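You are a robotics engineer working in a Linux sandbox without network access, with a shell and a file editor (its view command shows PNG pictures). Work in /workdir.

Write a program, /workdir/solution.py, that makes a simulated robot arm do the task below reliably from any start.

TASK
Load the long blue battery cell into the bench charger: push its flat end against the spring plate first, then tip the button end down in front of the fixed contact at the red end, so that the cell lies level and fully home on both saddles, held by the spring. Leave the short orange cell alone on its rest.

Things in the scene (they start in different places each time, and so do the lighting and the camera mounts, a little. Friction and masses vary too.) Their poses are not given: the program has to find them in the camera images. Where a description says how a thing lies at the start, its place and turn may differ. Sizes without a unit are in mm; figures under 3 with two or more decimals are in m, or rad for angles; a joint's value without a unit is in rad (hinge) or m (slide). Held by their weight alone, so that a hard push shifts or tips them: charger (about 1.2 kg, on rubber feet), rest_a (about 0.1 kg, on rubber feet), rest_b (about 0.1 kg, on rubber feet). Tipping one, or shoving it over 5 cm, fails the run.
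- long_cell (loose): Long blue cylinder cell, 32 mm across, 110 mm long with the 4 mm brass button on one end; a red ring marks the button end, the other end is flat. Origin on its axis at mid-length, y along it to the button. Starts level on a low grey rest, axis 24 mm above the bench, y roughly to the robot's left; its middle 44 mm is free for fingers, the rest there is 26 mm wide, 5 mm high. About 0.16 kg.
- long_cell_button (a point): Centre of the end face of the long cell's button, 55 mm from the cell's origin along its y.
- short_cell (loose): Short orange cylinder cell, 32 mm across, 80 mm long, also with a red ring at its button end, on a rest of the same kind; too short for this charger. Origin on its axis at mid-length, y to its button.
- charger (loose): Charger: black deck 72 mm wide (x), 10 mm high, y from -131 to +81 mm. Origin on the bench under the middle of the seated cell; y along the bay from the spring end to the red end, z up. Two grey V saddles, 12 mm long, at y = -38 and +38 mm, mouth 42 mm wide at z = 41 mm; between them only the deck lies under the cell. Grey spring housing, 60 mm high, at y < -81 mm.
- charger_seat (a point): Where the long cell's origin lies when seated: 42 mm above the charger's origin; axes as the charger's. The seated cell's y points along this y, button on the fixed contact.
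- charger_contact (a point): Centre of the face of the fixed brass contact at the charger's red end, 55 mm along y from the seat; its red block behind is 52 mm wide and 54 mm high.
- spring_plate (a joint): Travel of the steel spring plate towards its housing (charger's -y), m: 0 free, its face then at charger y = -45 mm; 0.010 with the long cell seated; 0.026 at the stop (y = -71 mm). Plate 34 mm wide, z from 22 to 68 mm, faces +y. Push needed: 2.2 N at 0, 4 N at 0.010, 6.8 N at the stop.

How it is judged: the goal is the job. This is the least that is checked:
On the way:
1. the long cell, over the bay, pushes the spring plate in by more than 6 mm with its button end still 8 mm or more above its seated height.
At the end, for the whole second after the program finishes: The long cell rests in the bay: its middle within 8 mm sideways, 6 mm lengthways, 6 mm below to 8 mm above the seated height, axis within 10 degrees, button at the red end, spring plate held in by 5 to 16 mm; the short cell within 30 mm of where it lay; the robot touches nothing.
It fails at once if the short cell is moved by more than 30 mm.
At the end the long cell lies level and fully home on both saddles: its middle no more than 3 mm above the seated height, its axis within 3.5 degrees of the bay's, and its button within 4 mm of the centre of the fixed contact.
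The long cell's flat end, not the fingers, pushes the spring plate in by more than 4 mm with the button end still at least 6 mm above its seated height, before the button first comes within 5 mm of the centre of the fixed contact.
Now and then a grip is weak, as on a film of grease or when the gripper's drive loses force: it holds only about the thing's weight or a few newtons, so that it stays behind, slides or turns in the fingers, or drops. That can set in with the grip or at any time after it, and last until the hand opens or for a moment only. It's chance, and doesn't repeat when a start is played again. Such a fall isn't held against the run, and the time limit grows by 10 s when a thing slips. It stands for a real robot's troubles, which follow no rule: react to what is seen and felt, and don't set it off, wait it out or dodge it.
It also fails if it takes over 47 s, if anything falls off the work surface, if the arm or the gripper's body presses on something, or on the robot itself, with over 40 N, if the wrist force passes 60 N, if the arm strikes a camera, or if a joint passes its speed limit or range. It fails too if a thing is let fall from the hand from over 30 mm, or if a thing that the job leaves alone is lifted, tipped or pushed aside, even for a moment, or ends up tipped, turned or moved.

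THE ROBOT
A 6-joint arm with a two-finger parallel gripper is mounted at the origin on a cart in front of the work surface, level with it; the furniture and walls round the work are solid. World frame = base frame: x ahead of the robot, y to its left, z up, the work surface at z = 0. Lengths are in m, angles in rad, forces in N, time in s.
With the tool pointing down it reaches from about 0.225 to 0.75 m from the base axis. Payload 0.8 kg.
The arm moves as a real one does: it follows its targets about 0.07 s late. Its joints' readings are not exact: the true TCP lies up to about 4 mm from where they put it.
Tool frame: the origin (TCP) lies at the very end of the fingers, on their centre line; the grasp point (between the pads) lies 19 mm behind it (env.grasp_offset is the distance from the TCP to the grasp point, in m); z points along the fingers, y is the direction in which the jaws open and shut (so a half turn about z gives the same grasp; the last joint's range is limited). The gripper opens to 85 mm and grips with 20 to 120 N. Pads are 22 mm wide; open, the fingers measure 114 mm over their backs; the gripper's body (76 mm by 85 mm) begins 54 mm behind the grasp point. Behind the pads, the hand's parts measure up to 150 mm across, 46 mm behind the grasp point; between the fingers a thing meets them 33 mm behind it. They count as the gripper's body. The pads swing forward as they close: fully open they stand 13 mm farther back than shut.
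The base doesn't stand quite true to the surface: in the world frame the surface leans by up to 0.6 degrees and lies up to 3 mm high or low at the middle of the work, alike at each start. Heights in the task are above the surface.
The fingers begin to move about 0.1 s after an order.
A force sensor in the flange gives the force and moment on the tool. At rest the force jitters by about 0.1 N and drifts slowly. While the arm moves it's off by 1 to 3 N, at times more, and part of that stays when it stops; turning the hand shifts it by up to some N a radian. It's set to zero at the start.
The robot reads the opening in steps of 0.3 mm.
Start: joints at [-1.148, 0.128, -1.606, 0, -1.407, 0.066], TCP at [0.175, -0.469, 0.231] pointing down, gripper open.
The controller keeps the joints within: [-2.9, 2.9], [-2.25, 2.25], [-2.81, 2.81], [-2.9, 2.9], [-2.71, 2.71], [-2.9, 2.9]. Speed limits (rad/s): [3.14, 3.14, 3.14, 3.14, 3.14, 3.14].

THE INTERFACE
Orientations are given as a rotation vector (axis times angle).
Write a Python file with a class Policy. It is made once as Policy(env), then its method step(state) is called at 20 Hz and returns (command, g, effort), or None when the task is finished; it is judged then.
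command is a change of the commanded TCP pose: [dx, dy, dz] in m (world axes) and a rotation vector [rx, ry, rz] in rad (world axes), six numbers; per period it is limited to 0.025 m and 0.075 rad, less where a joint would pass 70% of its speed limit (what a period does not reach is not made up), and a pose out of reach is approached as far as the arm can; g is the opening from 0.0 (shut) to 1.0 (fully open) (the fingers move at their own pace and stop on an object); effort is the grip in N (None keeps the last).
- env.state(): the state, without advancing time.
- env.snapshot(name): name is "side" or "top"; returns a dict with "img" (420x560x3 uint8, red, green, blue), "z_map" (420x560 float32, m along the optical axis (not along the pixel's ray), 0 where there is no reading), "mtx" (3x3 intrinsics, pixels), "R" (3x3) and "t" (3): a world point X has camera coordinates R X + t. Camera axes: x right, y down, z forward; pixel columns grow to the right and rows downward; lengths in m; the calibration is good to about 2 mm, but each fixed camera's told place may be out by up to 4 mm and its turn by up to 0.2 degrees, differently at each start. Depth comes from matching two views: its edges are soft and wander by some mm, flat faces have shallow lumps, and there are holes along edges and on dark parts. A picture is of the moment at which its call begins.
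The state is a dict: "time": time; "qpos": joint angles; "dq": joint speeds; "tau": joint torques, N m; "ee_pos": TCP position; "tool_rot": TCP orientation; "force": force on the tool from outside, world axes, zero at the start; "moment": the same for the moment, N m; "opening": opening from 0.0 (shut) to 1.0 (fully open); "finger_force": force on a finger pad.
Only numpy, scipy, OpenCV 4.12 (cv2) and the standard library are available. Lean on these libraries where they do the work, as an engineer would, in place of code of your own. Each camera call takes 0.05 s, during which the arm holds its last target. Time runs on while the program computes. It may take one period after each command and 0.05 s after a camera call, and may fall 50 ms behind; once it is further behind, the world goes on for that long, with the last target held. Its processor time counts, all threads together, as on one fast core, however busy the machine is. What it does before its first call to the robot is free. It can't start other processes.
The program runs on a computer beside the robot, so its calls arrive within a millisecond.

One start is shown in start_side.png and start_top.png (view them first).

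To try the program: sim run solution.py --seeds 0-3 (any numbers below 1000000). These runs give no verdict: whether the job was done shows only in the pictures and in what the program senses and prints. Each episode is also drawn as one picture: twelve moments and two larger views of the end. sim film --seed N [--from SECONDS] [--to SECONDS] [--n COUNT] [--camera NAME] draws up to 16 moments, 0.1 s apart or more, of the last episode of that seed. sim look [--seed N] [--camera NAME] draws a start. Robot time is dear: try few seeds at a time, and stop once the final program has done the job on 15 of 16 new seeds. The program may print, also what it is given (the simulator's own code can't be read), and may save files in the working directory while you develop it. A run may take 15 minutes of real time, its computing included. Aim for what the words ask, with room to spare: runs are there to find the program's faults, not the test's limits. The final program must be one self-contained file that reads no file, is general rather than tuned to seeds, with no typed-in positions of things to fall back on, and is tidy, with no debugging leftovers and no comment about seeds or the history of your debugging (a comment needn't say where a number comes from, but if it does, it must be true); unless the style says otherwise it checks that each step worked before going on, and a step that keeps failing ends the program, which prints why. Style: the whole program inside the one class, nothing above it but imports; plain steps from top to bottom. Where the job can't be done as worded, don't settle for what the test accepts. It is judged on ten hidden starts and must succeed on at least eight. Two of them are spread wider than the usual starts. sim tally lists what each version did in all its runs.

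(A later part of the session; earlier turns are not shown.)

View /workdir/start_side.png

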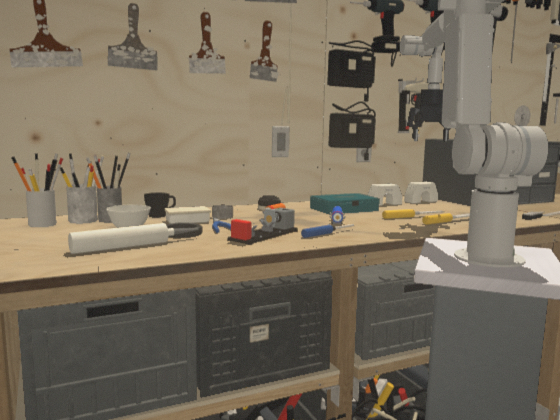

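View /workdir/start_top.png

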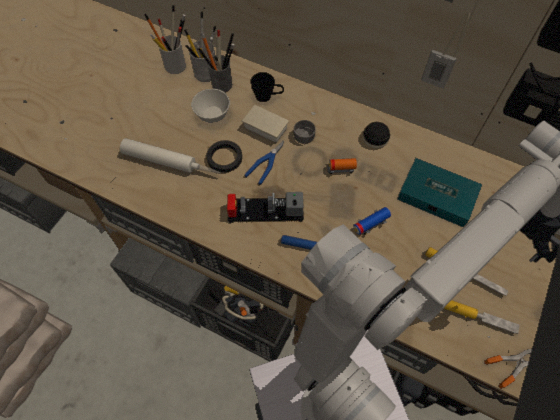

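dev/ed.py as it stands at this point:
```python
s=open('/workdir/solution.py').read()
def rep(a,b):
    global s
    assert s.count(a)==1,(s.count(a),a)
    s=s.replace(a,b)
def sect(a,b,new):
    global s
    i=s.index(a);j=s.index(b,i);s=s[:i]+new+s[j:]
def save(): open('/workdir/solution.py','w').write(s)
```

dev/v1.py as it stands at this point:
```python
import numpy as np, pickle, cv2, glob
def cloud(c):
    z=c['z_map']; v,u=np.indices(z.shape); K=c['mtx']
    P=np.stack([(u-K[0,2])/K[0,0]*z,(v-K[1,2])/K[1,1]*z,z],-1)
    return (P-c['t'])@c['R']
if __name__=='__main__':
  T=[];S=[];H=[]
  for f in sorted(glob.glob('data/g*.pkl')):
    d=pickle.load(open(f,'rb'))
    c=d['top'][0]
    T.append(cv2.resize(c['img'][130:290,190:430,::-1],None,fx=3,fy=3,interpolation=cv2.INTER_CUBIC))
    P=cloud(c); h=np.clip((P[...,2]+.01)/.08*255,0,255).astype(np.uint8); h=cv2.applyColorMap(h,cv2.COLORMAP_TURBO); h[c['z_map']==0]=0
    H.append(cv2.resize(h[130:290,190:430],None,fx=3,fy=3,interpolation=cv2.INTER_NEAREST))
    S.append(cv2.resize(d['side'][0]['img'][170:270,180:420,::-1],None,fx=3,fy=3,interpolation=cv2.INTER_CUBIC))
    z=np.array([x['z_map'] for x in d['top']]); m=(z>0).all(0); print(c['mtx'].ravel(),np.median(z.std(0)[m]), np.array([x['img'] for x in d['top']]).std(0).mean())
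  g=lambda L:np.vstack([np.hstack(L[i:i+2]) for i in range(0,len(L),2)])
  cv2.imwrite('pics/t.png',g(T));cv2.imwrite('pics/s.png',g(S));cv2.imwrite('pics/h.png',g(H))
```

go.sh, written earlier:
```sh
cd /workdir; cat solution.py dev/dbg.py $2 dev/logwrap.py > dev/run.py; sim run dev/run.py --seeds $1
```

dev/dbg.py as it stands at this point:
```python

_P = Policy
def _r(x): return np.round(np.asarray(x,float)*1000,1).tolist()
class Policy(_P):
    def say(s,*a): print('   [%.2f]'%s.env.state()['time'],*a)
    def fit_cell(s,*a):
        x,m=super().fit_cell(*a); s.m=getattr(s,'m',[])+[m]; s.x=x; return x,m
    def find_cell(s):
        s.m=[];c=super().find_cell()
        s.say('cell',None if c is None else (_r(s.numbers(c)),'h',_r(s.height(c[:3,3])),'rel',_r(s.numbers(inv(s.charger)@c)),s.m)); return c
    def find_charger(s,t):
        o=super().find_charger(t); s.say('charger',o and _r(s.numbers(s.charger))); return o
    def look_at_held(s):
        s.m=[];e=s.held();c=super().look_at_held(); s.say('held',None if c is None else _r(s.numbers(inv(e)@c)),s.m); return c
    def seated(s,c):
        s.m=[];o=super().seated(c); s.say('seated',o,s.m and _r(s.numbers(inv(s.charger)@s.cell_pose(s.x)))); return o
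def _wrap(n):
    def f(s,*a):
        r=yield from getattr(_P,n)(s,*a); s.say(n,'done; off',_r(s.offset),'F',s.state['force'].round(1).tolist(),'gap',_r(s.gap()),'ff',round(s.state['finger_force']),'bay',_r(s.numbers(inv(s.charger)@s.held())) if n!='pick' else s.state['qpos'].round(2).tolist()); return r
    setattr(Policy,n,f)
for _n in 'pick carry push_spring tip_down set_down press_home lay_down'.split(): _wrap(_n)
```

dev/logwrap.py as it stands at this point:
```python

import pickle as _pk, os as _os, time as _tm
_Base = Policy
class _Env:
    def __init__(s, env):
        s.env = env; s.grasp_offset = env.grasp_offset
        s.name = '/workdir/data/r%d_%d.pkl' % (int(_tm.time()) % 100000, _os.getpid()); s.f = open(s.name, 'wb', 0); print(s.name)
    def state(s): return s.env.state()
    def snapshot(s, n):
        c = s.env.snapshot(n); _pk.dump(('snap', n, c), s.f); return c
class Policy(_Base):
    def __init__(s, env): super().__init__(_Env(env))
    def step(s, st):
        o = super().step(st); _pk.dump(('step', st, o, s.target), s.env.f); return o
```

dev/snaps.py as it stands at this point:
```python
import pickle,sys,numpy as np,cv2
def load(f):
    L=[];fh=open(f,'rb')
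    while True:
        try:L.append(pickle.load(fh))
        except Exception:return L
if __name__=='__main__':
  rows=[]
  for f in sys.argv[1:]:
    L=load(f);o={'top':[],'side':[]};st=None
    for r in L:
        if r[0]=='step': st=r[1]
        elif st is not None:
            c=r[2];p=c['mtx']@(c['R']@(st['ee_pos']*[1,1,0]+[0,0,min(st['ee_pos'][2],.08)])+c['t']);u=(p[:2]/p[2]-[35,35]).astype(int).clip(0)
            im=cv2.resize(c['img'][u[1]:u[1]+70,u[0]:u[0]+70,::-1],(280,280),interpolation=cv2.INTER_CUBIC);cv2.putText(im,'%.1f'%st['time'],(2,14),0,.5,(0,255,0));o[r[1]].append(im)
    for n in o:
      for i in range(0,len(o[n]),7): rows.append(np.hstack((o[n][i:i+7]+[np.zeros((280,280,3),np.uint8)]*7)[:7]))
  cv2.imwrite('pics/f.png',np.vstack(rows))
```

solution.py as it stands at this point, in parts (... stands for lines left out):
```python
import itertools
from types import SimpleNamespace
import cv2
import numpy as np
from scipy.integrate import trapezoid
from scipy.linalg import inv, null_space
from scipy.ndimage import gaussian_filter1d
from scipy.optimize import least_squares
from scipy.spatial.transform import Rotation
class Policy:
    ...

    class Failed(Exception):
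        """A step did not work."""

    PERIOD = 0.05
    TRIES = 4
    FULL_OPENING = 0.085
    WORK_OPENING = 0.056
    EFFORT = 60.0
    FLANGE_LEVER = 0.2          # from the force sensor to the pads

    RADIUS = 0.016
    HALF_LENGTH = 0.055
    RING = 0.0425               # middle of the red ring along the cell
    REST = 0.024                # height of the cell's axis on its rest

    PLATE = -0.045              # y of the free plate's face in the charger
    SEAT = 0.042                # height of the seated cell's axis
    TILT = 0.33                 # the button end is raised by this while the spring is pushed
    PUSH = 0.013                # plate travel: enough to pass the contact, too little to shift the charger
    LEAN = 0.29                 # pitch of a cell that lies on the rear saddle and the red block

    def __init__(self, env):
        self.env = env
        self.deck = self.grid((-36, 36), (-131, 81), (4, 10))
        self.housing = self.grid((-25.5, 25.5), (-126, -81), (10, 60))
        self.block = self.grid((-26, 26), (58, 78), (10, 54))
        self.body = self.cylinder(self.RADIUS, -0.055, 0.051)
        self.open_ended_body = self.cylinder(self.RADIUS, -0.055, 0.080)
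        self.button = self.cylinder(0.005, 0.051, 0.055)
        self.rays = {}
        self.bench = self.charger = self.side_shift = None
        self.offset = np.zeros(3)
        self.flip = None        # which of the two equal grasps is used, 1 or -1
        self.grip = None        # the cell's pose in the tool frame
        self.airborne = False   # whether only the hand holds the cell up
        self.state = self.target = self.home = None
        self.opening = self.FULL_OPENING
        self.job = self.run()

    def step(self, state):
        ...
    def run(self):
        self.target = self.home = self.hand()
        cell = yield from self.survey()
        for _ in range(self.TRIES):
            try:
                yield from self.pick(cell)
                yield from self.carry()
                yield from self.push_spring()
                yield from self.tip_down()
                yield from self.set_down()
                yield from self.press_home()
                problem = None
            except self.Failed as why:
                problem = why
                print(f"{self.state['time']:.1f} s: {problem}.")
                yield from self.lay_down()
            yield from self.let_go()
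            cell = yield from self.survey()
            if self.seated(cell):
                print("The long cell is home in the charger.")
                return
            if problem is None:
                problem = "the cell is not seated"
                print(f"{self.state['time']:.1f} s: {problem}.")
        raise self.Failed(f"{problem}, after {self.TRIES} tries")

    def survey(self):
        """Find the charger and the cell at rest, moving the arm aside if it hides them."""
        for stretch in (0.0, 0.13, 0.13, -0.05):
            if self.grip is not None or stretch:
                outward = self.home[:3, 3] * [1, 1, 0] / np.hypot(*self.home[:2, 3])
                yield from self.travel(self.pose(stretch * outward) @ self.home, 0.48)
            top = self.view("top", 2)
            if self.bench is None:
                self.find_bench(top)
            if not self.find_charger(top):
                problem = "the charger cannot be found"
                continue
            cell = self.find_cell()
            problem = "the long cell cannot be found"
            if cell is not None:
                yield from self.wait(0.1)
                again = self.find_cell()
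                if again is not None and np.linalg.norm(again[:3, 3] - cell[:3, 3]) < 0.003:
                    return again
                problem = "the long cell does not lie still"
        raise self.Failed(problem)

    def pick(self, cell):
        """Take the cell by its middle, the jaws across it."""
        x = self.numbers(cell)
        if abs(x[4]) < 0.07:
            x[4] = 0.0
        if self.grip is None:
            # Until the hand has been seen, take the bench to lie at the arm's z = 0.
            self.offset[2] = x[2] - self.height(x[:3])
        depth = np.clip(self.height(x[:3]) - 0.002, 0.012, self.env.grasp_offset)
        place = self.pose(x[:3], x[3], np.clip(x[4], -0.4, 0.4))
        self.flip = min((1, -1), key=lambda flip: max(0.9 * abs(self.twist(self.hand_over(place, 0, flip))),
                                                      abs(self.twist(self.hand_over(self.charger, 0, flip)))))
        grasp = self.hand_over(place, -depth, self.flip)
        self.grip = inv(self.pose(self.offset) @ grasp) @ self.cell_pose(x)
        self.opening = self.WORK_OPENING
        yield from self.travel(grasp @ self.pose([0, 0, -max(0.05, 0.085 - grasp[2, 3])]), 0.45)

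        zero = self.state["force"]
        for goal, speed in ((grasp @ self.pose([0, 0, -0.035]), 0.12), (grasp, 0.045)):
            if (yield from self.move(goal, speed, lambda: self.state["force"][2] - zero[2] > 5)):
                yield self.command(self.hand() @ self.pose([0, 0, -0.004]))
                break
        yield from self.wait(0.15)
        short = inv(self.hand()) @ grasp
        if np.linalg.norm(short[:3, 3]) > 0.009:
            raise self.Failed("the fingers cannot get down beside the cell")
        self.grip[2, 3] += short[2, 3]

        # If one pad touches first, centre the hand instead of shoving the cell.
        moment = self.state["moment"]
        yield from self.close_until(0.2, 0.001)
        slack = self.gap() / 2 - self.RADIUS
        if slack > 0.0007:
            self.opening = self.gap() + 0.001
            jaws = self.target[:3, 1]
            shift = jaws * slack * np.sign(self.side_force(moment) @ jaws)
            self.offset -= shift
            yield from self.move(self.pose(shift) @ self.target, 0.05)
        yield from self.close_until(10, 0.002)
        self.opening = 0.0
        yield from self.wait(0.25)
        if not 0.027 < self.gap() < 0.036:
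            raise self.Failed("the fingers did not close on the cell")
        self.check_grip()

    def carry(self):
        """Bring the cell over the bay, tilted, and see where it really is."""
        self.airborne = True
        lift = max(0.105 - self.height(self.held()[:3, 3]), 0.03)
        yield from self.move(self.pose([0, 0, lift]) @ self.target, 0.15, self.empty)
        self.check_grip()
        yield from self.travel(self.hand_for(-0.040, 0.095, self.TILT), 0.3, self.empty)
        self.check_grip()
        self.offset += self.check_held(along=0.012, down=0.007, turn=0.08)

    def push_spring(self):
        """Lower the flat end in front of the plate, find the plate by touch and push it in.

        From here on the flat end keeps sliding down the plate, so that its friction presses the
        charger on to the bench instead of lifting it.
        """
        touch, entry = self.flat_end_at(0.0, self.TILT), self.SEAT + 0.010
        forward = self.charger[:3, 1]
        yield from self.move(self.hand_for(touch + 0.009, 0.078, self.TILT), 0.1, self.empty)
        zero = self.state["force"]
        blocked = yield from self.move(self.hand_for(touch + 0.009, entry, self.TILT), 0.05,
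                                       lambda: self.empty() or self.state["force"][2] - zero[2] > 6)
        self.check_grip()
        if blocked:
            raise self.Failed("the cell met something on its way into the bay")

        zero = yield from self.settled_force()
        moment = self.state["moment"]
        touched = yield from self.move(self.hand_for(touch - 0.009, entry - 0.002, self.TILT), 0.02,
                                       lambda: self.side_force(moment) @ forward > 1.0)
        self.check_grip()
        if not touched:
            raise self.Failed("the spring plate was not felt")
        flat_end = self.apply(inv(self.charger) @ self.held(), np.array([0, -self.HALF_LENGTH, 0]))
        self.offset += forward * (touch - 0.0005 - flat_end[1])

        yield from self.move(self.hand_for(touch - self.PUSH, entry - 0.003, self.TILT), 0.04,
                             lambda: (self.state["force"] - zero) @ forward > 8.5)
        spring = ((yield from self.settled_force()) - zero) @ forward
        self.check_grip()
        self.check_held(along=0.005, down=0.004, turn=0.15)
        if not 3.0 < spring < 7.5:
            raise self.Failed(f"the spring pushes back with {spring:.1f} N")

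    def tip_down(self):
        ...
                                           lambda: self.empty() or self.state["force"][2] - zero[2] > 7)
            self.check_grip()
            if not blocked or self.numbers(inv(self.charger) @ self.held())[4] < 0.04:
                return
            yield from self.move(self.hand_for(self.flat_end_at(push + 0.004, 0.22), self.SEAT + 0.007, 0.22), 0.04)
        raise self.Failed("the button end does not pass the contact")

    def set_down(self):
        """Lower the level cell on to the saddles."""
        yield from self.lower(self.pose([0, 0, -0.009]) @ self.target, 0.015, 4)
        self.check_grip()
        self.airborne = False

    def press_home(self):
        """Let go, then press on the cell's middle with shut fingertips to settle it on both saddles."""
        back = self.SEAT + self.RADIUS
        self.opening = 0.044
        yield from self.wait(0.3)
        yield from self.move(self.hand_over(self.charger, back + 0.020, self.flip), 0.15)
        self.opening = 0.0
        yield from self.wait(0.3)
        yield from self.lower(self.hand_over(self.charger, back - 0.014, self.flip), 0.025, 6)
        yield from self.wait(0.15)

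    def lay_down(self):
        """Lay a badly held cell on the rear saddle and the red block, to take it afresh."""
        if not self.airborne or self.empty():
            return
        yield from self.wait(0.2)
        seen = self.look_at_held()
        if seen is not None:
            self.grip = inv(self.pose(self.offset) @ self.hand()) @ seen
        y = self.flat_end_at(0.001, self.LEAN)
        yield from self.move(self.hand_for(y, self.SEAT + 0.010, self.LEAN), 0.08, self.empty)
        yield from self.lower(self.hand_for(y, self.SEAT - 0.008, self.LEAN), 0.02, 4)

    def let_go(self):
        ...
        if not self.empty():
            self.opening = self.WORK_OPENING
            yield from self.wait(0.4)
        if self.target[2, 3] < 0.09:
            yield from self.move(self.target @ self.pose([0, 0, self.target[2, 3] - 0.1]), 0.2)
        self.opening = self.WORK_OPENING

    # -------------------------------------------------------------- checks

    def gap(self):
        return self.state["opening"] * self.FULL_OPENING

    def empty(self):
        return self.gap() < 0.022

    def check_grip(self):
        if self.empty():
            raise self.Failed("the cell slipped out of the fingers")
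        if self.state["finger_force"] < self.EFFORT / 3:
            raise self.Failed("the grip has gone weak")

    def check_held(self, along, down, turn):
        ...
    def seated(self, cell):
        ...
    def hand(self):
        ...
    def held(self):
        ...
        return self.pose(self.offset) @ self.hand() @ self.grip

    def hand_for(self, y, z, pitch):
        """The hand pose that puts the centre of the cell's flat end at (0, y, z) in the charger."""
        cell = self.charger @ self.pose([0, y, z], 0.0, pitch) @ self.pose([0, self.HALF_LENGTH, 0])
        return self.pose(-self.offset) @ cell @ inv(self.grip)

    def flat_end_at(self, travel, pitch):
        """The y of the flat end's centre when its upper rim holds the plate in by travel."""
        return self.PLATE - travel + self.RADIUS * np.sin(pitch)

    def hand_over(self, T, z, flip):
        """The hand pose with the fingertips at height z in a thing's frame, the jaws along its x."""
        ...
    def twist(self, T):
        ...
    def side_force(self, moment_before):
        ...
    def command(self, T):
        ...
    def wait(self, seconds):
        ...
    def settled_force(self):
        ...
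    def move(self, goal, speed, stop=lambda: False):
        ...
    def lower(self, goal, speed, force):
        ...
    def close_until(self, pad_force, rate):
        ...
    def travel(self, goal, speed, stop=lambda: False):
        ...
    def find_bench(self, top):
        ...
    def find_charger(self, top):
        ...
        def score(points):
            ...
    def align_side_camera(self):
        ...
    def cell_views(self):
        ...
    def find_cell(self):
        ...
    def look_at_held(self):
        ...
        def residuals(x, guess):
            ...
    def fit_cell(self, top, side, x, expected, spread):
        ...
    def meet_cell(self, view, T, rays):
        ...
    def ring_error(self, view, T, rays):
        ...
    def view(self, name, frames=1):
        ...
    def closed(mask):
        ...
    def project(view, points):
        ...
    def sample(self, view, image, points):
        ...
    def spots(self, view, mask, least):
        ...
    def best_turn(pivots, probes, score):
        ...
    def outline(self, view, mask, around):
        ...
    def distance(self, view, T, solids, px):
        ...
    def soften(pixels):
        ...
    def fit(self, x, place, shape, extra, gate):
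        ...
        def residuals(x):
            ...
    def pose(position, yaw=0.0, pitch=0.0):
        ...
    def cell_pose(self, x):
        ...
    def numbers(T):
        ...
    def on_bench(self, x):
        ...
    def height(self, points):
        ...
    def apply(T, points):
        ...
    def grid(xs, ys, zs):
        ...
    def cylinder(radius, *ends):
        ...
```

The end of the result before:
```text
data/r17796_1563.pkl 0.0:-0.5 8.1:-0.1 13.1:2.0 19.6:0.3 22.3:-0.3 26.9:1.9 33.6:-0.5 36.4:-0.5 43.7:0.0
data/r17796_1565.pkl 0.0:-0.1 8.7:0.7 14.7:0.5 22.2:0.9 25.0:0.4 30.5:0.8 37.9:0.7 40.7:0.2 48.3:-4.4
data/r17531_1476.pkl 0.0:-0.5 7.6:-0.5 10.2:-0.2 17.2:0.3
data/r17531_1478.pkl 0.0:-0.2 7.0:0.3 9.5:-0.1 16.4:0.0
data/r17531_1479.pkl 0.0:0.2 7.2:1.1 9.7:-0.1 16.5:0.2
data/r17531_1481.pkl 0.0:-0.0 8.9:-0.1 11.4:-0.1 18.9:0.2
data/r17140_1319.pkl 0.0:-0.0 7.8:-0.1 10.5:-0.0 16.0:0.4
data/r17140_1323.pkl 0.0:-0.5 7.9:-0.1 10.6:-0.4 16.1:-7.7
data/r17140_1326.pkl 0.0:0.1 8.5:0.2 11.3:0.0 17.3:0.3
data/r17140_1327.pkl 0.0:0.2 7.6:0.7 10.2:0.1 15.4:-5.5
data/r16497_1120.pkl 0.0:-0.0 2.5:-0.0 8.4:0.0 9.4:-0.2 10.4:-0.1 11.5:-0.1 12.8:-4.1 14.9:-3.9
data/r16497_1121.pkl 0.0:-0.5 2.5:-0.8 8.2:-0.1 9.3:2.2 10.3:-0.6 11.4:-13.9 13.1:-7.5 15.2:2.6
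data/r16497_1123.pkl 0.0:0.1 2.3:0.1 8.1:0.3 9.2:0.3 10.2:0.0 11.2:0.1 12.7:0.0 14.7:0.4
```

```bash
cd /workdir/dev; python3 - <<'E'
from ed import *
sect('    PUSH = 0.013','    LEAN','''    ENTRY = SEAT + 0.011        # height of the flat end's centre as it nears the plate
    PUSH = 0.0105               # plate travel while the button end is up
    CLEAR = 0.0125              # travel as the button passes the contact; much more shifts the charger
''')
rep('''                yield from self.push_spring()
                yield from self.tip_down()
                yield from self.set_down()
''','''                yield from self.enter_bay()
                for travel in (self.CLEAR, self.CLEAR + 0.0025, self.CLEAR - 0.001):
                    yield from self.push_spring()
                    if (yield from self.tip_down(travel)):
                        break
                else:
                    raise self.Failed("the button end does not pass the contact")
                yield from self.set_down()
''')
sect('    def push_spring','    def set_down','''    def enter_bay(self):
        """Lower the flat end in front of the spring plate."""
        y = self.flat_end_at(-0.008, self.TILT)
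        yield from self.move(self.hand_for(y, 0.080, self.TILT), 0.1, self.empty)
        zero = self.state["force"]
        blocked = yield from self.move(self.hand_for(y, self.ENTRY, self.TILT), 0.05,
                                       lambda: self.empty() or self.state["force"][2] - zero[2] > 6)
        self.check_grip()
        if blocked:
            raise self.Failed("the cell met something on its way into the bay")

    def push_spring(self):
        """Find the plate by touch and push it in with the flat end.

        From here on the flat end keeps sliding down the plate, so that its friction presses the
        charger on to the bench instead of lifting it.
        """
        forward = self.charger[:3, 1]
        zero = yield from self.settled_force()
        moment = self.state["moment"]
        touched = yield from self.move(self.hand_for(self.flat_end_at(0.015, self.TILT), self.ENTRY - 0.001, self.TILT),
                                       0.02, lambda: self.empty() or self.side_force(moment) @ forward > 1.0)
        self.check_grip()
        if not touched:
            raise self.Failed("the spring plate was not felt")
        flat_end = self.apply(inv(self.charger) @ self.held(), np.array([0, -self.HALF_LENGTH, 0]))
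        self.charger[:3, 3] += forward * (flat_end[1] - self.flat_end_at(0.0005, self.TILT))

        yield from self.move(self.hand_for(self.flat_end_at(self.PUSH, self.TILT), self.ENTRY - 0.002, self.TILT),
                             0.04, lambda: (self.state["force"] - zero) @ forward > 8)
        spring = ((yield from self.settled_force()) - zero) @ forward
        self.check_grip()
        self.check_held(along=0.004, down=0.0045, turn=0.15)
        if not 2.8 < spring < 7:
            raise self.Failed(f"the spring pushes back with {spring:.1f} N")

    def tip_down(self, travel):
        """Tip the button end down, holding the spring in. If it catches, back out and return False."""
        zero = self.state["force"]
        blocked = yield from self.move(self.hand_for(self.flat_end_at(travel, 0.0), self.SEAT + 0.0025, 0.0), 0.035,
                                       lambda: self.empty() or self.state["force"][2] - zero[2] > 7)
        self.check_grip()
        if not blocked or self.numbers(inv(self.charger) @ self.held())[4] < 0.04:
            return True
        print(f"{self.state['time']:.1f} s: the button end caught on the contact.")
        for back in (travel, -0.005):
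            yield from self.move(self.hand_for(self.flat_end_at(back, self.TILT), self.ENTRY, self.TILT), 0.06)
        return False

''')
rep('y = self.flat_end_at(0.001, self.LEAN)','y = self.flat_end_at(-0.002, self.LEAN)')
sect('        self.flip = min(','        grasp = self.hand_over','''
        def effort(flip):
            """How far the last joint must turn for this grasp, with a penalty near its limits."""
            twists = [self.twist(self.hand_over(T, 0, flip)) for T in (place, self.charger)]
            return abs(twists[0] - self.twist(self.target)) + abs(twists[1] - twists[0]) + 50 * max(np.abs(twists).max() - 2.5, 0)

        self.flip = min((1, -1), key=effort)
''')
rep('''        yield from self.wait(0.25)
        if not 0.027''','''        yield from self.wait(0.3)
        if not 0.027''')
save()
d=open('dbg.py').read().replace("carry push_spring","carry push_spring").replace("s.say(n,'done; off'","s.say(n,r,'off'").replace("'bay',_r","'cy',_r(s.charger[1,3]),'bay',_r");open('dbg.py','w').write(d)
l=open('logwrap.py').read().replace("c = s.env.snapshot(n);","c = s.env.snapshot(n); s.k = getattr(s,'k',0)+1\n        if s.k%20==0: s.f=open(s.name+'.%d'%(s.k//20),'wb',0)\n       ");open('logwrap.py','w').write(l)
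t=open('snaps.py').read().replace("""    L=[];fh=open(f,'rb')
    while True:
        try:L.append(pickle.load(fh))
        except Exception:return L""","""    import glob
    L=[]
    for g in sorted(glob.glob(f+'*')):
        fh=open(g,'rb')
        while True:
            try:L.append(pickle.load(fh))
            except Exception:break
    return L""");open('snaps.py','w').write(t)
E
cat > inj2.py <<'E'

_Q=Policy
class Policy(_Q):
    # dev only: too short a push the first time, so that the button catches
    k=0
    def tip_down(s,travel):
        s.k+=1
        return (yield from super().tip_down(0.006 if s.k==1 else travel))
E
cat > inj3.py <<'E'

_Q=Policy
class Policy(_Q):
    # dev only: open the fingers for a moment in mid-carry, then look from each parking place
    n=0
    def command(s,T):
        c,g,e=super().command(T)
        if s.airborne and s.n<5 and (s.n or np.linalg.norm(T[:2,3]-s.charger[:2,3])<0.2): s.n+=1; g=0.45
        return c,g,e
E
sh go.sh 6,7 dev/inj2.py;  sh go.sh 5,8 dev/inj3.py
```

```text
seed 6: ran (19.17 s, 0.12 s of it while the program computed)
  peaks (forces smoothed over 0.04 s; joint_speed as a share of its limit): {'wrist_N': 19.52, 'joint_speed': 0.48}
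  printed:
    /workdir/data/r18453_1690.pkl
       [0.20] charger [543.4, -28.6, 4.3, -73.2, -0.1]
       [0.30] cell ([512.6, -244.9, 28.3, -371.3, -0.2], 'h', 24.0, 'rel', [-14.9, -218.0, 24.0, -298.1, -0.5], [[69, 43, 0]])
       [0.50] cell ([512.7, -244.8, 28.3, -366.2, -0.2], 'h', 24.0, 'rel', [-14.8, -217.8, 24.0, -293.1, -0.5], [[61, 38, 0]])
       [5.75] pick None off [1.0, -0.4, 4.3] F [1.6, -2.2, 4.2] gap 30.1 ff 59 cy -28.6 bay [-0.39, 0.53, -1.63, -0.0, -0.99, 1.55]
       [8.01] held [-1.8, 2.0, -1.5, 0.1, 27.9] [[33, 42, 8], [32, 36, 8], [33, 43, 8]]
       [8.01] carry None off [-0.7, 1.7, 4.6] F [1.8, -0.7, 0.3] gap 30.1 ff 59 cy -28.6 bay [-1.9, 13.9, 113.6, 0.9, 328.6]
       [10.67] held [0.5, -0.5, -0.3, 0.9, -5.8] [[28, 41, 7], [28, 39, 7], [31, 34, 1]]
       [10.67] push_spring None off [-0.7, 1.7, 4.6] F [2.0, 3.6, 1.3] gap 30.1 ff 59 cy -27.3 bay [0.1, 1.6, 69.2, -0.1, 329.5]
       [11.62] tip_down True off [-0.7, 1.7, 4.6] F [2.1, -1.0, 0.6] gap 30.1 ff 60 cy -27.3 bay [1.2, 2.5, 46.4, 1.9, 2.7]
       [12.07] set_down None off [-0.7, 1.7, 4.6] F [-3.2, -3.7, 11.0] gap 30.1 ff 61 cy -27.3 bay [0.4, 2.6, 44.6, -0.7, -2.5]
       [14.87] press_home None off [-0.7, 1.7, 4.6] F [-3.8, 0.3, 19.2] gap 0.0 ff 9 cy -27.3 bay [0.3, -0.3, 71.6, 0.3, -1.2]
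       [17.47] charger [543.7, -28.5, 4.3, -74.7, -0.1]
       [17.57] cell ([544.9, -27.3, 46.3, -71.3, -6.4], 'h', 42.0, 'rel', [1.1, 1.3, 42.0, 3.4, -6.3], [[69, 34, 0], [70, 33, 0]])
       [17.77] cell ([544.9, -27.2, 46.0, -72.6, -15.0], 'h', 41.8, 'rel', [1.2, 1.4, 41.8, 2.1, -15.0], [[66, 32, 0], [69, 32, 0]])
       [17.87] seated True [1.3, 1.2, 41.7, 0.0, -19.3]
    The long cell is home in the charger.
seed 7: ran (30.67 s, 0.23 s of it while the program computed)
  peaks (forces smoothed over 0.04 s; joint_speed as a share of its limit): {'wrist_N': 14.85, 'joint_speed': 0.49}
  printed:
    /workdir/data/r18453_1691.pkl
       [0.20] charger [467.3, -27.3, 4.5, -160.9, 4.0]
       [0.30] cell ([581.4, -169.4, 27.6, 460.4, -0.1], 'h', 24.0, 'rel', [135.3, -121.8, 24.0, 621.3, -5.4], [[61, 18, 0]])
       [0.50] cell ([581.3, -169.6, 27.6, 465.6, -0.1], 'h', 24.0, 'rel', [135.2, -122.1, 24.0, 626.5, -5.3], [[61, 18, 0]])
    5.7 s: the grip has gone weak.
       [5.70] lay_down None off [0.0, 0.0, 3.5] F [-0.4, 0.7, -1.7] gap 31.2 ff 19 cy -27.3 bay [135.3, -122.3, 24.7, 626.6, -6.2]
       [8.75] charger [467.3, -27.3, 4.5, -160.8, 4.0]
       [8.85] cell ([580.8, -167.9, 30.1, 475.4, 19.5], 'h', 26.6, 'rel', [134.5, -120.5, 26.6, 636.2, 14.3], [[59, 18, 0], [58, 18, 0]])
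       [9.05] cell ([580.9, -168.0, 29.8, 474.9, 14.1], 'h', 26.2, 'rel', [134.6, -120.6, 26.2, 635.8, 8.9], [[60, 18, 0], [60, 18, 0]])
       [9.05] seated False []
       [14.25] pick None off [0.0, 0.0, 3.5] F [-1.2, 0.4, 1.6] gap 29.8 ff 59 cy -27.3 bay [-0.23, 0.61, -1.49, -0.0, -1.03, 0.87]
       [16.37] held [-0.5, 0.7, -3.1, 1.2, -2.9] [[35, 39, 8], [28, 17, 0], [36, 33, 5]]
       [16.37] carry None off [-0.3, 1.8, 0.7] F [0.3, -2.8, -1.5] gap 29.8 ff 59 cy -27.3 bay [-0.6, 13.6, 110.3, 0.8, 328.7]
       [19.00] held [0.7, 0.1, 0.4, 0.6, 0.6] [[37, 38, 9], [37, 37, 9], [36, 36, 1]]
       [19.00] push_spring None off [-0.3, 1.8, 0.7] F [0.9, 1.4, -0.1] gap 29.8 ff 59 cy -26.3 bay [0.2, 1.5, 69.3, -0.2, 329.5]
    19.8 s: the button end caught on the contact.
       [20.70] tip_down False off [-0.3, 1.8, 0.7] F [-0.0, -2.8, -1.3] gap 29.8 ff 60 cy -26.3 bay [0.7, 15.5, 71.1, 1.8, 326.9]
       [22.18] held [0.7, 0.1, 0.4, 0.8, 2.3] [[37, 37, 8], [37, 36, 8], [36, 37, 6]]
       [22.18] push_spring None off [-0.3, 1.8, 0.7] F [0.8, 1.7, -0.2] gap 29.8 ff 60 cy -26.3 bay [-0.0, 1.6, 69.2, -0.5, 329.7]
       [23.18] tip_down True off [-0.3, 1.8, 0.7] F [1.3, 4.0, -0.0] gap 29.8 ff 60 cy -26.3 bay [1.6, -4.7, 46.4, 2.4, 5.0]
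       [23.68] set_down None off [-0.3, 1.8, 0.7] F [-2.5, 4.7, 9.3] gap 29.8 ff 61 cy -26.3 bay [1.7, -4.5, 44.5, 0.8, -0.3]
       [26.52] press_home None off [-0.3, 1.8, 0.7] F [-3.3, -1.6, 9.1] gap 0.0 ff 4 cy -26.3 bay [0.1, -0.3, 68.9, -0.0, -1.1]
       [28.98] charger [467.3, -26.7, 4.5, -160.7, 4.0]
       [29.07] cell ([469.3, -26.3, 47.3, -168.1, -13.6], 'h', 42.8, 'rel', [1.7, 0.9, 42.8, -7.5, -17.5], [[85, 38, 0], [85, 38, 0]])
       [29.27] cell ([468.9, -26.3, 47.7, -163.7, -4.7], 'h', 43.2, 'rel', [1.4, 0.9, 43.2, -3.0, -8.6], [[83, 39, 0], [83, 39, 0]])
       [29.38] seated True [1.6, 0.9, 43.0, -0.1, -14.1]
    The long cell is home in the charger.
seed 6 drawn, picture: /workdir/pics/film_23_6.png
seed 7 drawn, picture: /workdir/pics/film_23_7.png
2 run
seed 5: ran (29.06 s, 0.11 s of it while the program computed)
  peaks (forces smoothed over 0.04 s; joint_speed as a share of its limit): {'wrist_N': 14.18, 'joint_speed': 0.58}
  printed:
    /workdir/data/r18719_1732.pkl
       [0.20] charger [588.3, 111.4, -6.1, -131.7, 1.9]
       [0.30] cell ([368.5, -359.5, 18.2, -340.3, 0.2], 'h', 24.0, 'rel', [-156.2, -495.7, 24.0, -208.6, 0.0], [[80, 33, 7]])
       [0.50] cell ([368.4, -359.5, 18.2, -335.6, 0.2], 'h', 24.0, 'rel', [-156.3, -495.7, 24.0, -204.0, -0.0], [[79, 32, 7]])
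       [5.10] pick None off [0.0, 0.0, -5.8] F [1.1, 1.1, 2.6] gap 30.1 ff 59 cy 111.4 bay [-0.71, 0.41, -1.8, -0.0, -0.93, 1.2]
    7.8 s: the cell slipped out of the fingers.
       [7.75] lay_down None off [0.0, 0.0, -5.8] F [1.8, -2.3, 0.7] gap 0.0 ff 0 cy 111.4 bay [-24.5, -63.9, 112.0, -27.8, 278.9]
       [9.95] charger [588.2, 111.6, -6.1, -133.8, 1.9]
       [10.05] cell ([435.3, -47.5, 10.4, 581.8, 10.7], 'h', 15.8, 'rel', [-130.5, -178.0, 15.8, 715.7, 4.0], [[56, 30, 9], [56, 30, 9]])
       [10.25] cell ([435.3, -47.4, 10.2, 582.4, 13.0], 'h', 15.6, 'rel', [-130.5, -177.9, 15.6, 716.3, 6.3], [[57, 29, 9], [57, 30, 8]])
       [10.25] seated False []
       [15.40] pick None off [0.0, 0.0, -5.8] F [-1.7, -0.5, 2.0] gap 29.8 ff 59 cy 111.6 bay [-0.03, 0.24, -2.03, -0.0, -0.87, 0.96]
       [17.65] held [0.8, 2.5, 0.9, 1.3, -2.0] [[46, 44, 10], [46, 44, 10], [46, 44, 10]]
       [17.65] carry None off [1.1, 2.0, -4.3] F [1.4, -3.1, -0.5] gap 29.8 ff 59 cy 111.6 bay [0.5, 14.0, 114.2, 0.6, 328.3]
       [20.41] held [-0.2, -0.1, -0.0, 1.4, 14.7] [[44, 44, 11], [44, 43, 11], [44, 46, 11]]
       [20.41] push_spring None off [1.1, 2.0, -4.3] F [2.1, 1.4, 0.7] gap 29.8 ff 59 cy 111.8 bay [0.2, 1.7, 69.4, -0.1, 329.7]
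       [21.36] tip_down True off [1.1, 2.0, -4.3] F [3.3, 5.3, 0.2] gap 29.8 ff 60 cy 111.8 bay [-0.0, -2.6, 45.5, 1.4, 5.4]
       [21.86] set_down None off [1.1, 2.0, -4.3] F [1.1, 5.0, 8.3] gap 29.8 ff 60 cy 111.8 bay [0.5, -2.5, 44.0, -0.6, -0.6]
       [24.51] press_home None off [1.1, 2.0, -4.3] F [-1.5, -0.8, 14.0] gap 0.0 ff 7 cy 111.8 bay [0.3, -0.3, 68.2, 0.0, -0.9]
       [27.36] charger [589.1, 111.6, -6.1, -139.7, 1.8]
       [27.46] cell ([590.5, 111.9, 35.6, -136.5, -9.5], 'h', 41.8, 'rel', [1.0, 0.6, 41.8, 3.1, -11.4], [[80, 42, 0], [80, 42, 0]])
       [27.66] cell ([590.7, 111.8, 35.4, -141.8, -16.4], 'h', 41.5, 'rel', [1.2, 0.6, 41.5, -2.3, -18.2], [[80, 43, 0], [80, 42, 0]])
       [27.76] seated True [1.2, 0.6, 41.4, -0.2, -17.0]
    The long cell is home in the charger.
seed 8: ran (29.8 s)
  peaks (forces smoothed over 0.04 s; joint_speed as a share of its limit): {'wrist_N': 26.05, 'joint_speed': 0.45}
  printed:
    /workdir/data/r18721_1733.pkl
       [0.20] charger [513.5, -48.3, 3.7, 173.0, 3.8]
       [0.30] cell ([415.8, -245.8, 27.8, -104.0, 0.0], 'h', 24.0, 'rel', [-130.4, -177.6, 24.0, -277.0, -1.9], [[67, 17, 7]])
       [0.50] cell ([415.8, -245.8, 27.8, -103.4, 0.0], 'h', 24.0, 'rel', [-130.4, -177.6, 24.0, -276.4, -1.9], [[67, 17, 7]])
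       [5.50] pick None off [-2.0, 0.2, 3.8] F [-3.4, 3.5, 4.5] gap 30.1 ff 59 cy -48.3 bay [-0.46, 0.34, -1.89, -0.0, -0.91, 1.21]
    7.2 s: the cell slipped out of the fingers.
       [7.15] lay_down None off [-2.0, 0.2, 3.8] F [-1.6, 0.9, -0.8] gap 0.0 ff 0 cy -48.3 bay [-44.3, -52.3, 110.4, -91.8, 215.0]
       [9.00] charger [513.5, -48.3, 3.7, 172.8, 3.8]
       [9.10] cell ([468.6, -164.9, 19.6, 655.0, 23.8], 'h', 15.9, 'rel', [-64.4, -107.1, 15.9, 482.2, 17.7], [[64, 18, 8], [64, 18, 8]])
       [9.30] cell ([468.5, -164.9, 19.6, 652.7, 24.8], 'h', 15.9, 'rel', [-64.4, -107.0, 15.9, 480.0, 18.7], [[65, 19, 9], [65, 19, 9]])
       [9.30] seated False []
    12.6 s: the fingers cannot get down beside the cell.
       [12.55] lay_down None off [-2.0, 0.2, 3.8] F [1.7, -0.8, -0.3] gap 55.9 ff 0 cy -48.3 bay [-64.4, -107.7, 28.9, 480.8, -8.2]
       [15.40] charger [513.5, -48.4, 3.7, 173.6, 3.8]
       [15.50] cell ([468.6, -165.0, 19.6, 654.2, 21.0], 'h', 15.9, 'rel', [-64.5, -107.1, 15.9, 480.7, 14.9], [[63, 19, 9], [63, 19, 9]])
       [15.70] cell ([468.6, -165.0, 19.6, 656.2, 19.2], 'h', 16.0, 'rel', [-64.5, -107.1, 16.0, 482.7, 13.1], [[64, 19, 9], [64, 19, 9]])
       [15.70] seated False []
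    18.9 s: the fingers cannot get down beside the cell.
       [18.95] lay_down None off [-2.0, 0.2, 3.8] F [1.7, -0.8, -0.3] gap 55.9 ff 0 cy -48.4 bay [-64.4, -107.7, 28.9, 483.5, -8.2]
       [21.80] charger [513.5, -48.3, 3.7, 173.2, 3.8]
       [21.90] cell ([468.5, -164.9, 19.6, 656.1, 21.9], 'h', 15.9, 'rel', [-64.5, -107.0, 15.9, 482.9, 15.8], [[64, 18, 9], [64, 18, 9]])
       [22.10] cell ([468.6, -165.0, 19.5, 656.0, 21.3], 'h', 15.8, 'rel', [-64.4, -107.1, 15.8, 482.9, 15.2], [[64, 19, 8], [64, 19, 8]])
       [22.10] seated False []
    25.4 s: the fingers cannot get down beside the cell.
       [25.35] lay_down None off [-2.0, 0.2, 3.8] F [1.6, -0.7, -0.3] gap 55.9 ff 0 cy -48.3 bay [-64.4, -107.8, 28.8, 483.7, -8.2]
       [28.20] charger [513.5, -48.3, 3.7, 172.6, 3.8]
       [28.30] cell ([468.6, -165.0, 19.6, 654.6, 22.9], 'h', 15.9, 'rel', [-64.4, -107.1, 15.9, 482.1, 16.8], [[65, 19, 9], [64, 19, 9]])
       [28.50] cell ([468.6, -164.9, 19.6, 655.0, 22.4], 'h', 15.9, 'rel', [-64.3, -107.1, 15.9, 482.4, 16.3], [[64, 19, 8], [64, 19, 8]])
       [28.50] seated False []
    Stopped: the fingers cannot get down beside the cell, after 4 tries.
seed 5 drawn, picture: /workdir/pics/film_25_5.png
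seed 8 drawn, picture: /workdir/pics/film_25_8.png
2 run
```

```bash
cd /workdir; python3 - <<'E'
import sys;sys.path.insert(0,'dev')
from snaps import *
np.set_printoptions(suppress=True,precision=2,linewidth=200)
for f,a,b in(('data/r18453_1691.pkl',4.9,6.1),('data/r17796_1563.pkl',31.7,32.8),('data/r18721_1733.pkl',11.9,12.7)):
  print(f)
  for r in load(f):
    if r[0]=='step' and a<r[1]['time']<b:
        s=r[1];print(round(s['time'],2),round(r[2][1]*85,1),round(s['opening']*85,1),round(s['finger_force'],1),s['ee_pos'][2].round(4),s['force'])
for f in('data/r18453_1690.pkl','data/r18453_1691.pkl','data/r18719_1732.pkl'):
  S=[r for r in load(f) if r[0]=='step']
  i=[k for k in range(1,len(S)-1) if abs(S[k][2][1]*85-44)<.01 and S[k-1][2][1]==0][-1]
  print(f,np.mean([S[k][1]['force'] for k in range(i-8,i-4)],0)-np.mean([S[k][1]['force'] for k in range(i+4,i+7)],0),S[i-6][1]['moment']-S[i+5][1]['moment'])
E
```

View /workdir/pics/film_25_8.png

```text
data/r18453_1691.pkl
4.95 37.0 40.0 0.0 0.0056 [-0.1   0.58  0.22]
5.0 36.0 39.1 0.0 0.0056 [-0.28  0.37  0.59]
5.05 35.0 38.0 0.0 0.0056 [-0.32  0.53  0.59]
5.1 34.0 37.2 0.0 0.0056 [-0.39  0.81  0.43]
5.15 33.0 36.0 0.0 0.0056 [-0.2   0.22  0.38]
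5.2 32.0 34.9 0.0 0.0056 [-0.38  0.47  0.66]
5.25 31.0 34.0 0.0 0.0056 [-0.18  0.28  0.5 ]
5.3 29.0 32.9 0.7 0.0057 [-1.69 -0.26  1.22]
5.35 27.0 32.1 0.6 0.0057 [-1.64 -0.32  1.  ]
5.4 0.0 31.2 13.9 0.0058 [-1.69  0.07  1.62]
5.45 0.0 30.1 53.9 0.006 [-2.22  0.57  2.05]
5.5 0.0 30.1 59.4 0.006 [-1.59  0.33  1.78]
5.55 0.0 30.1 59.4 0.006 [-1.34  0.36  1.89]
5.6 0.0 30.1 59.4 0.006 [-1.44  0.63  1.87]
5.65 0.0 30.1 59.4 0.006 [-1.64  0.26  2.03]
5.7 56.0 31.2 19.3 0.0059 [-0.44  0.69 -1.69]
5.75 56.0 31.5 10.1 0.006 [-0.45  0.26 -0.38]
5.8 56.0 31.5 9.5 0.006 [-0.49  0.31 -0.69]
5.85 56.0 37.4 0.0 0.006 [-0.35  0.51  0.47]
5.9 56.0 44.5 0.0 0.006 [-0.22  0.59  0.32]
5.95 56.0 51.9 0.0 0.006 [-0.32  0.67  0.22]
6.0 56.0 55.9 0.0 0.006 [-0.04  0.48  0.08]
6.05 56.0 55.9 0.0 0.006 [-0.03  0.61  0.15]
data/r17796_1563.pkl
31.71 35.0 38.0 0.0 0.0403 [ 0.19 -1.52 -2.81]
31.76 34.0 37.2 0.0 0.0403 [ 0.29 -1.38 -2.57]
31.81 33.0 36.0 0.0 0.0403 [-0.01 -1.53 -2.86]
31.86 32.0 34.9 0.0 0.0404 [-0.41 -1.71 -2.53]
31.91 31.0 34.0 0.0 0.0404 [ 0.07 -1.24 -2.64]
31.96 30.0 32.9 0.0 0.0404 [-0.05 -1.43 -2.52]
32.01 28.0 32.1 1.7 0.0404 [-0.05 -1.94 -2.43]
32.06 0.0 31.2 14.7 0.0405 [ 0.1  -2.13 -2.44]
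32.11 0.0 30.6 33.3 0.0406 [-0.14 -2.26 -1.87]
32.16 0.0 30.1 58.9 0.0407 [-0.64 -2.65 -1.67]
32.21 0.0 30.1 58.9 0.0407 [-0.33 -2.45 -1.43]
32.26 0.0 29.8 59.9 0.0407 [-0.29 -2.08 -1.76]
32.31 0.0 30.6 30.6 0.0406 [-0.02 -1.52 -3.  ]
32.36 0.0 31.5 9.3 0.0407 [-0.32 -1.47 -3.18]
32.41 0.0 31.5 6.8 0.0409 [-0.21 -1.09 -3.76]
32.46 0.0 31.5 6.4 0.0423 [-0.12 -1.18 -4.13]
32.51 0.0 29.8 60.8 0.0457 [ 0.32 -1.76 -5.17]
32.56 0.0 29.8 60.8 0.0513 [ 0.26 -1.45 -5.5 ]
32.61 0.0 29.8 60.8 0.0583 [ 0.24 -1.68 -4.84]
32.66 0.0 29.8 60.9 0.0656 [ 0.28 -1.49 -4.56]
32.71 0.0 29.8 60.9 0.0728 [-0.19 -1.59 -4.35]
32.76 0.0 29.8 60.9 0.0796 [-0.5  -1.16 -3.73]
data/r18721_1733.pkl
11.95 56.0 55.9 0.0 0.0281 [ 2.42 -0.97  0.22]
12.0 56.0 55.9 0.0 0.0257 [ 2.02 -0.53  0.22]
12.05 56.0 55.9 0.0 0.0234 [ 2.36 -0.99 -0.34]
12.1 56.0 55.9 0.0 0.0212 [ 1.91 -0.54  0.18]
12.15 56.0 55.9 0.0 0.019 [ 1.61 -0.62  0.29]
12.2 56.0 55.9 0.0 0.0169 [ 1.96 -0.47  0.39]
12.25 56.0 55.9 0.0 0.0147 [ 2.26 -1.24  0.51]
12.3 56.0 55.9 0.6 0.0125 [ 1.51 -0.53  1.7 ]
12.35 56.0 55.9 12.4 0.0113 [-6.6   1.86 27.4 ]
12.4 56.0 55.9 11.6 0.0113 [-6.77  2.2  21.18]
12.45 56.0 55.9 0.4 0.013 [ 1.85 -1.27  0.16]
12.5 56.0 55.9 0.2 0.0145 [ 2.23 -0.9   0.3 ]
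12.55 56.0 55.9 0.2 0.0148 [ 1.68 -0.78 -0.35]
12.6 56.0 55.9 0.1 0.0148 [ 1.92 -0.94 -0.33]
12.65 56.0 55.9 0.0 0.0148 [ 2.13 -0.99 -0.19]
data/r18453_1690.pkl [ 0.15 -0.66  1.42] [-0.13 -0.01 -0.05]
data/r18453_1691.pkl [ 1.13  5.11 -0.23] [ 0.85 -0.17 -0.04]
data/r18719_1732.pkl [ 0.83  4.62 -0.92] [ 0.8  -0.18 -0.04]
```

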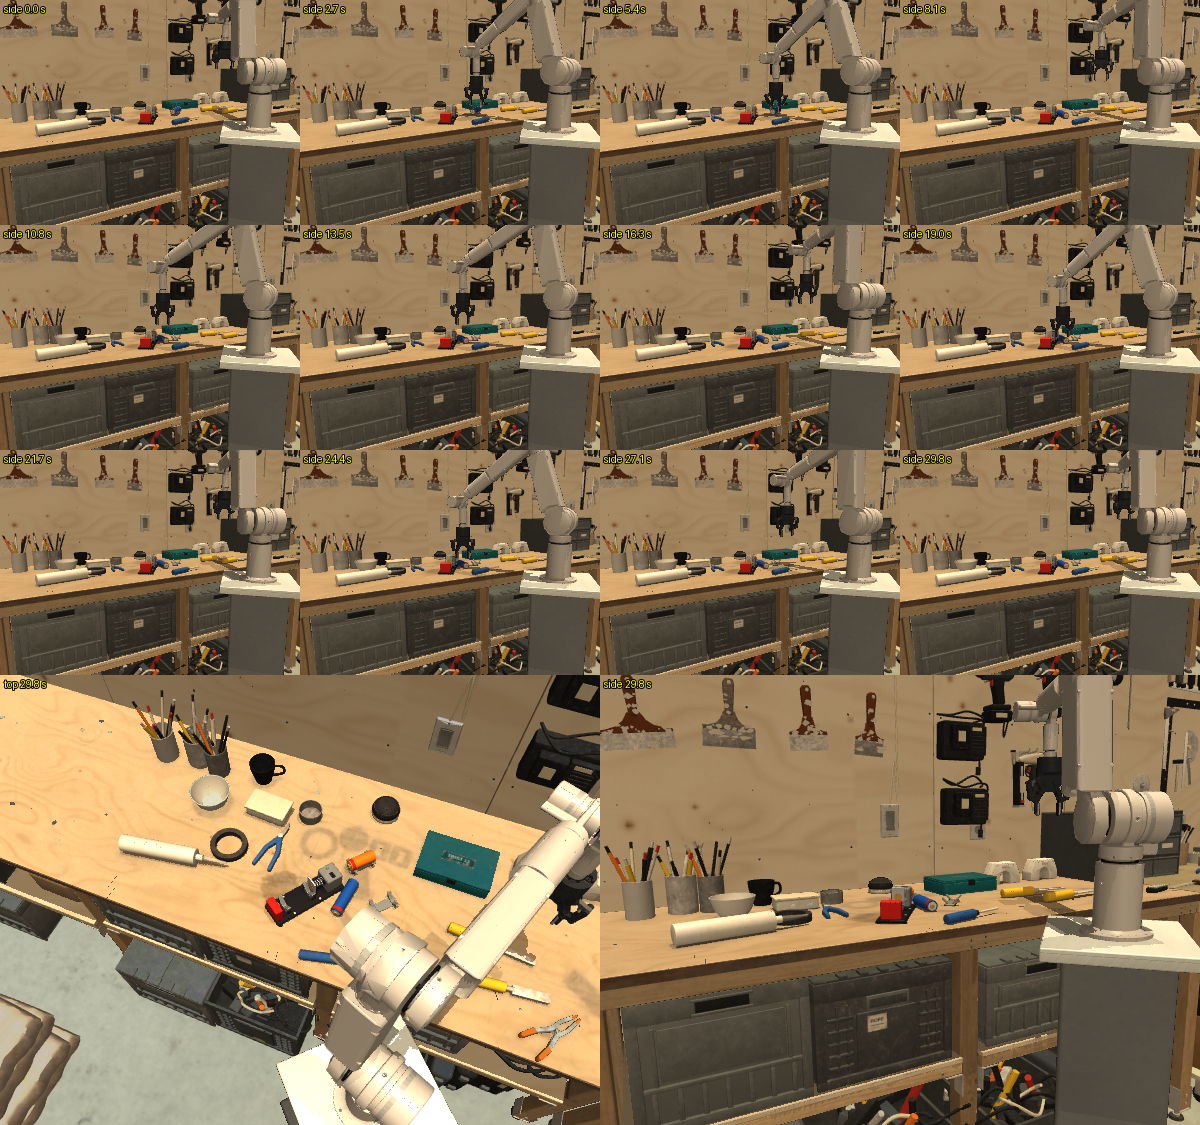

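```bash
cd /workdir/dev; python3 - <<'E'
from ed import *
rep('    WORK_OPENING = 0.056\n','    WIDE, NARROW = 0.056, 0.044     # openings round the cell\n')
rep('CLEAR = 0.0125 ','CLEAR = 0.012  ')
rep('''        self.bench = self.charger = self.side_shift = None
''','''        self.bench = self.charger = self.side_shift = self.obstacles = None
        self.blocked = []       # grasps for which the fingers found no room
''')
rep('''                yield from self.carry()
''','''                yield from self.lift()
                yield from self.carry()
''')
rep('''                    return again
''','''                    self.obstacles = top.points[abs(self.height(top.points) - 0.057) < 0.05]
                    return again
''')
sect('    def pick(','        zero = self.state["force"]\n        for goal','''    def pick(self, cell):
        """Take the cell near its middle, the jaws across it."""
        x = self.numbers(cell)
        if abs(x[4]) < 0.07:
            x[4] = 0.0
        if self.grip is None:
            # Until the hand has been seen, take the bench to lie at the arm's z = 0.
            self.offset[2] = x[2] - self.height(x[:3])
        depth = min(self.env.grasp_offset, self.height(x[:3]) + 0.001)
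        place = self.pose(x[:3], x[3], np.clip(x[4], -0.4, 0.4))
        self.opening, along = choice = self.roomiest_grasp(place, depth)
        self.flip = self.easiest_flip(place)
        grasp = self.hand_over(place @ self.pose([0, along, 0]), -depth, self.flip)
        self.grip = inv(self.pose(self.offset) @ grasp) @ self.cell_pose(x)
        yield from self.travel(grasp @ self.pose([0, 0, -max(0.05, 0.085 - grasp[2, 3])]), 0.45)

''')
rep('((grasp @ self.pose([0, 0, -0.035]), 0.12), (grasp, 0.045))','((grasp @ self.pose([0, 0, -0.04]), 0.1), (grasp, 0.04))')
rep('self.hand() @ self.pose([0, 0, -0.004])','self.hand() @ self.pose([0, 0, -0.003])')
rep('''            raise self.Failed("the fingers cannot''','''            self.blocked.append(choice)
            raise self.Failed("the fingers cannot''')
sect('    def carry(','        yield from self.travel(self.hand_for(-0.040','''    def lift(self):
        """Raise the cell; if the grip weakens, put it straight back."""
        start = self.target
        rise = max(0.105 - self.height(self.held()[:3, 3]), 0.03)
        if (yield from self.move(self.pose([0, 0, rise]) @ start, 0.15, self.weak)):
            if not self.empty():
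                yield from self.lower(start, 0.04, 4)
            raise self.Failed("the grip gave way while lifting")
        self.airborne = True

    def carry(self):
        """Bring the cell over the bay, tilted, and see where it really is."""
''')
rep('''        self.check_grip()
        if not blocked or self.numbers''','''        if self.empty():
            raise self.Failed("the cell slipped out of the fingers")
        if not blocked or self.numbers''')
rep('''0.015, 4)
        self.check_grip()
''','''0.015, 4)
''')
rep('self.opening = 0.044\n','self.opening = self.NARROW\n')
sect('        y = self.flat_end_at(-0.002','    # -------------------------------------------------------------- checks','''        _, y_now, z = self.flat_end()
        y = self.flat_end_at(-0.002, self.LEAN)
        for point in ((y_now, max(z, self.ENTRY)), (y, max(z, self.ENTRY)), (y, self.ENTRY)):
            yield from self.move(self.hand_for(*point, self.LEAN), 0.07, self.empty)
        if not self.empty():
            yield from self.lower(self.hand_for(y, self.SEAT - 0.008, self.LEAN), 0.02, 3)

    def let_go(self):
        """Open the hand and rise clear."""
        self.airborne = False
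        if not self.empty():
            self.opening = max(self.opening, self.NARROW)
            yield from self.wait(0.35)
        if self.target[2, 3] < 0.09:
            yield from self.move(self.target @ self.pose([0, 0, self.target[2, 3] - 0.1]), 0.2)
        self.opening = self.FULL_OPENING

    # ---------------------------------------------------- choosing a grasp

    def roomiest_grasp(self, place, depth):
        """The opening and the shift along the cell with the least in the fingers' way."""
        x, y, z = self.apply(inv(place), self.obstacles).T
        behind = z + depth
        solid = (behind > 0) & ((np.hypot(x, z) > self.RADIUS + 0.007) | (abs(y) > self.HALF_LENGTH + 0.007))
        thickness = np.interp(behind, (0, 0.037, 0.065), (0.012, 0.019, 0.048))
        half_width = np.interp(behind, (0.037, 0.05), (0.014, 0.023))

        def cost(choice):
            opening, along = choice
            in_way = solid & (abs(x) < opening / 2 + thickness) & (abs(y - along) < half_width)
            return behind[in_way].sum() + 5 * abs(along) + 4 * (self.WIDE - opening) + 0.5 * self.blocked.count(choice)

        if self.grip is None:    # the rest leaves the middle free, and the hand's place is still rough
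            return self.WIDE, 0.0
        return min(itertools.product((self.WIDE, self.NARROW), (0.0, -0.006, 0.006, -0.012, 0.012)), key=cost)

    def easiest_flip(self, place):
        """The grasp that turns the last joint least and keeps it off its limits, here and at the charger."""
        def cost(flip):
            twists = np.array([self.twist(self.hand_over(T, 0, flip)) for T in (place, self.charger)])
            return abs(np.diff(twists, prepend=self.twist(self.target))).sum() + 50 * max(abs(twists).max() - 2.5, 0)

        return min((1, -1), key=cost)

''')
rep('''        flat_end = self.apply(inv(self.charger) @ self.held(), np.array([0, -self.HALF_LENGTH, 0]))
        self.charger[:3, 3] += forward * (flat_end[1] -''','''        self.charger[:3, 3] += forward * (self.flat_end()[1] -''')
rep('''    def flat_end_at(''','''    def flat_end(self):
        """Where the centre of the held cell's flat end should be, in the charger."""
        return self.apply(inv(self.charger) @ self.held(), np.array([0, -self.HALF_LENGTH, 0]))

    def flat_end_at(''')
rep('''    def check_grip(self):''','''    def weak(self):
        return self.empty() or self.state["finger_force"] < self.EFFORT / 3

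    def check_grip(self):''')
rep('''        if self.state["finger_force"] < self.EFFORT / 3:
            raise''','''        if self.weak():
            raise''')
save()
E
cat > inj4.py <<'E'

_Q=Policy
class Policy(_Q):
    def run(s):
        s.target=s.home=s.hand(); s.view('top')
        o=s.home[:3,3]*[1,1,0]/np.hypot(*s.home[:2,3])
        for T in (s.pose(.13*o)@s.home, s.pose(0,-.35)@s.pose(.13*o)@s.home, s.pose(0,-.5)@s.home, s.pose(.18*o-[0,0,.06])@s.home, s.pose(0,-.5)@s.pose(-.15*o)@s.home):
            yield from s.travel(T,.3); s.view('top'); print(s.state['qpos'].round(2),s.state['ee_pos'].round(2),s.state['force'].round(1))
E
cd ..; python3 - <<'E'
import sys;sys.path.insert(0,'dev')
import pickle,numpy as np
from v1 import cloud
d=pickle.load(open('data/g00.pkl','rb'))
# what stands near the candidate parking places (arm excluded by eye)?
for n in('top','side'):
    c=d[n][0];P=cloud(c)[c['z_map']>0];P=P[(P[:,2]>.1)&(P[:,2]<.8)&(P[:,1]<-.6)&(P[:,0]>-.3)&(P[:,0]<.6)]
    for q in([.22,-.59],[0,-.63],[.24,-.64]):
        D=np.hypot(*(P[:,:2]-q).T);print(n,q,np.sort(D)[30].round(2),P[np.argsort(D)[30]].round(2))
E
```

```text
top [0.22, -0.59] 0.25 [ 0.45 -0.69  0.31]
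top [0, -0.63] 0.44 [ 0.42 -0.74  0.27]
top [0.24, -0.64] 0.21 [ 0.42 -0.74  0.26]
side [0.22, -0.59] 0.09 [ 0.3  -0.63  0.55]
side [0, -0.63] 0.13 [ 0.13 -0.63  0.25]
side [0.24, -0.64] 0.05 [ 0.21 -0.69  0.43]
```

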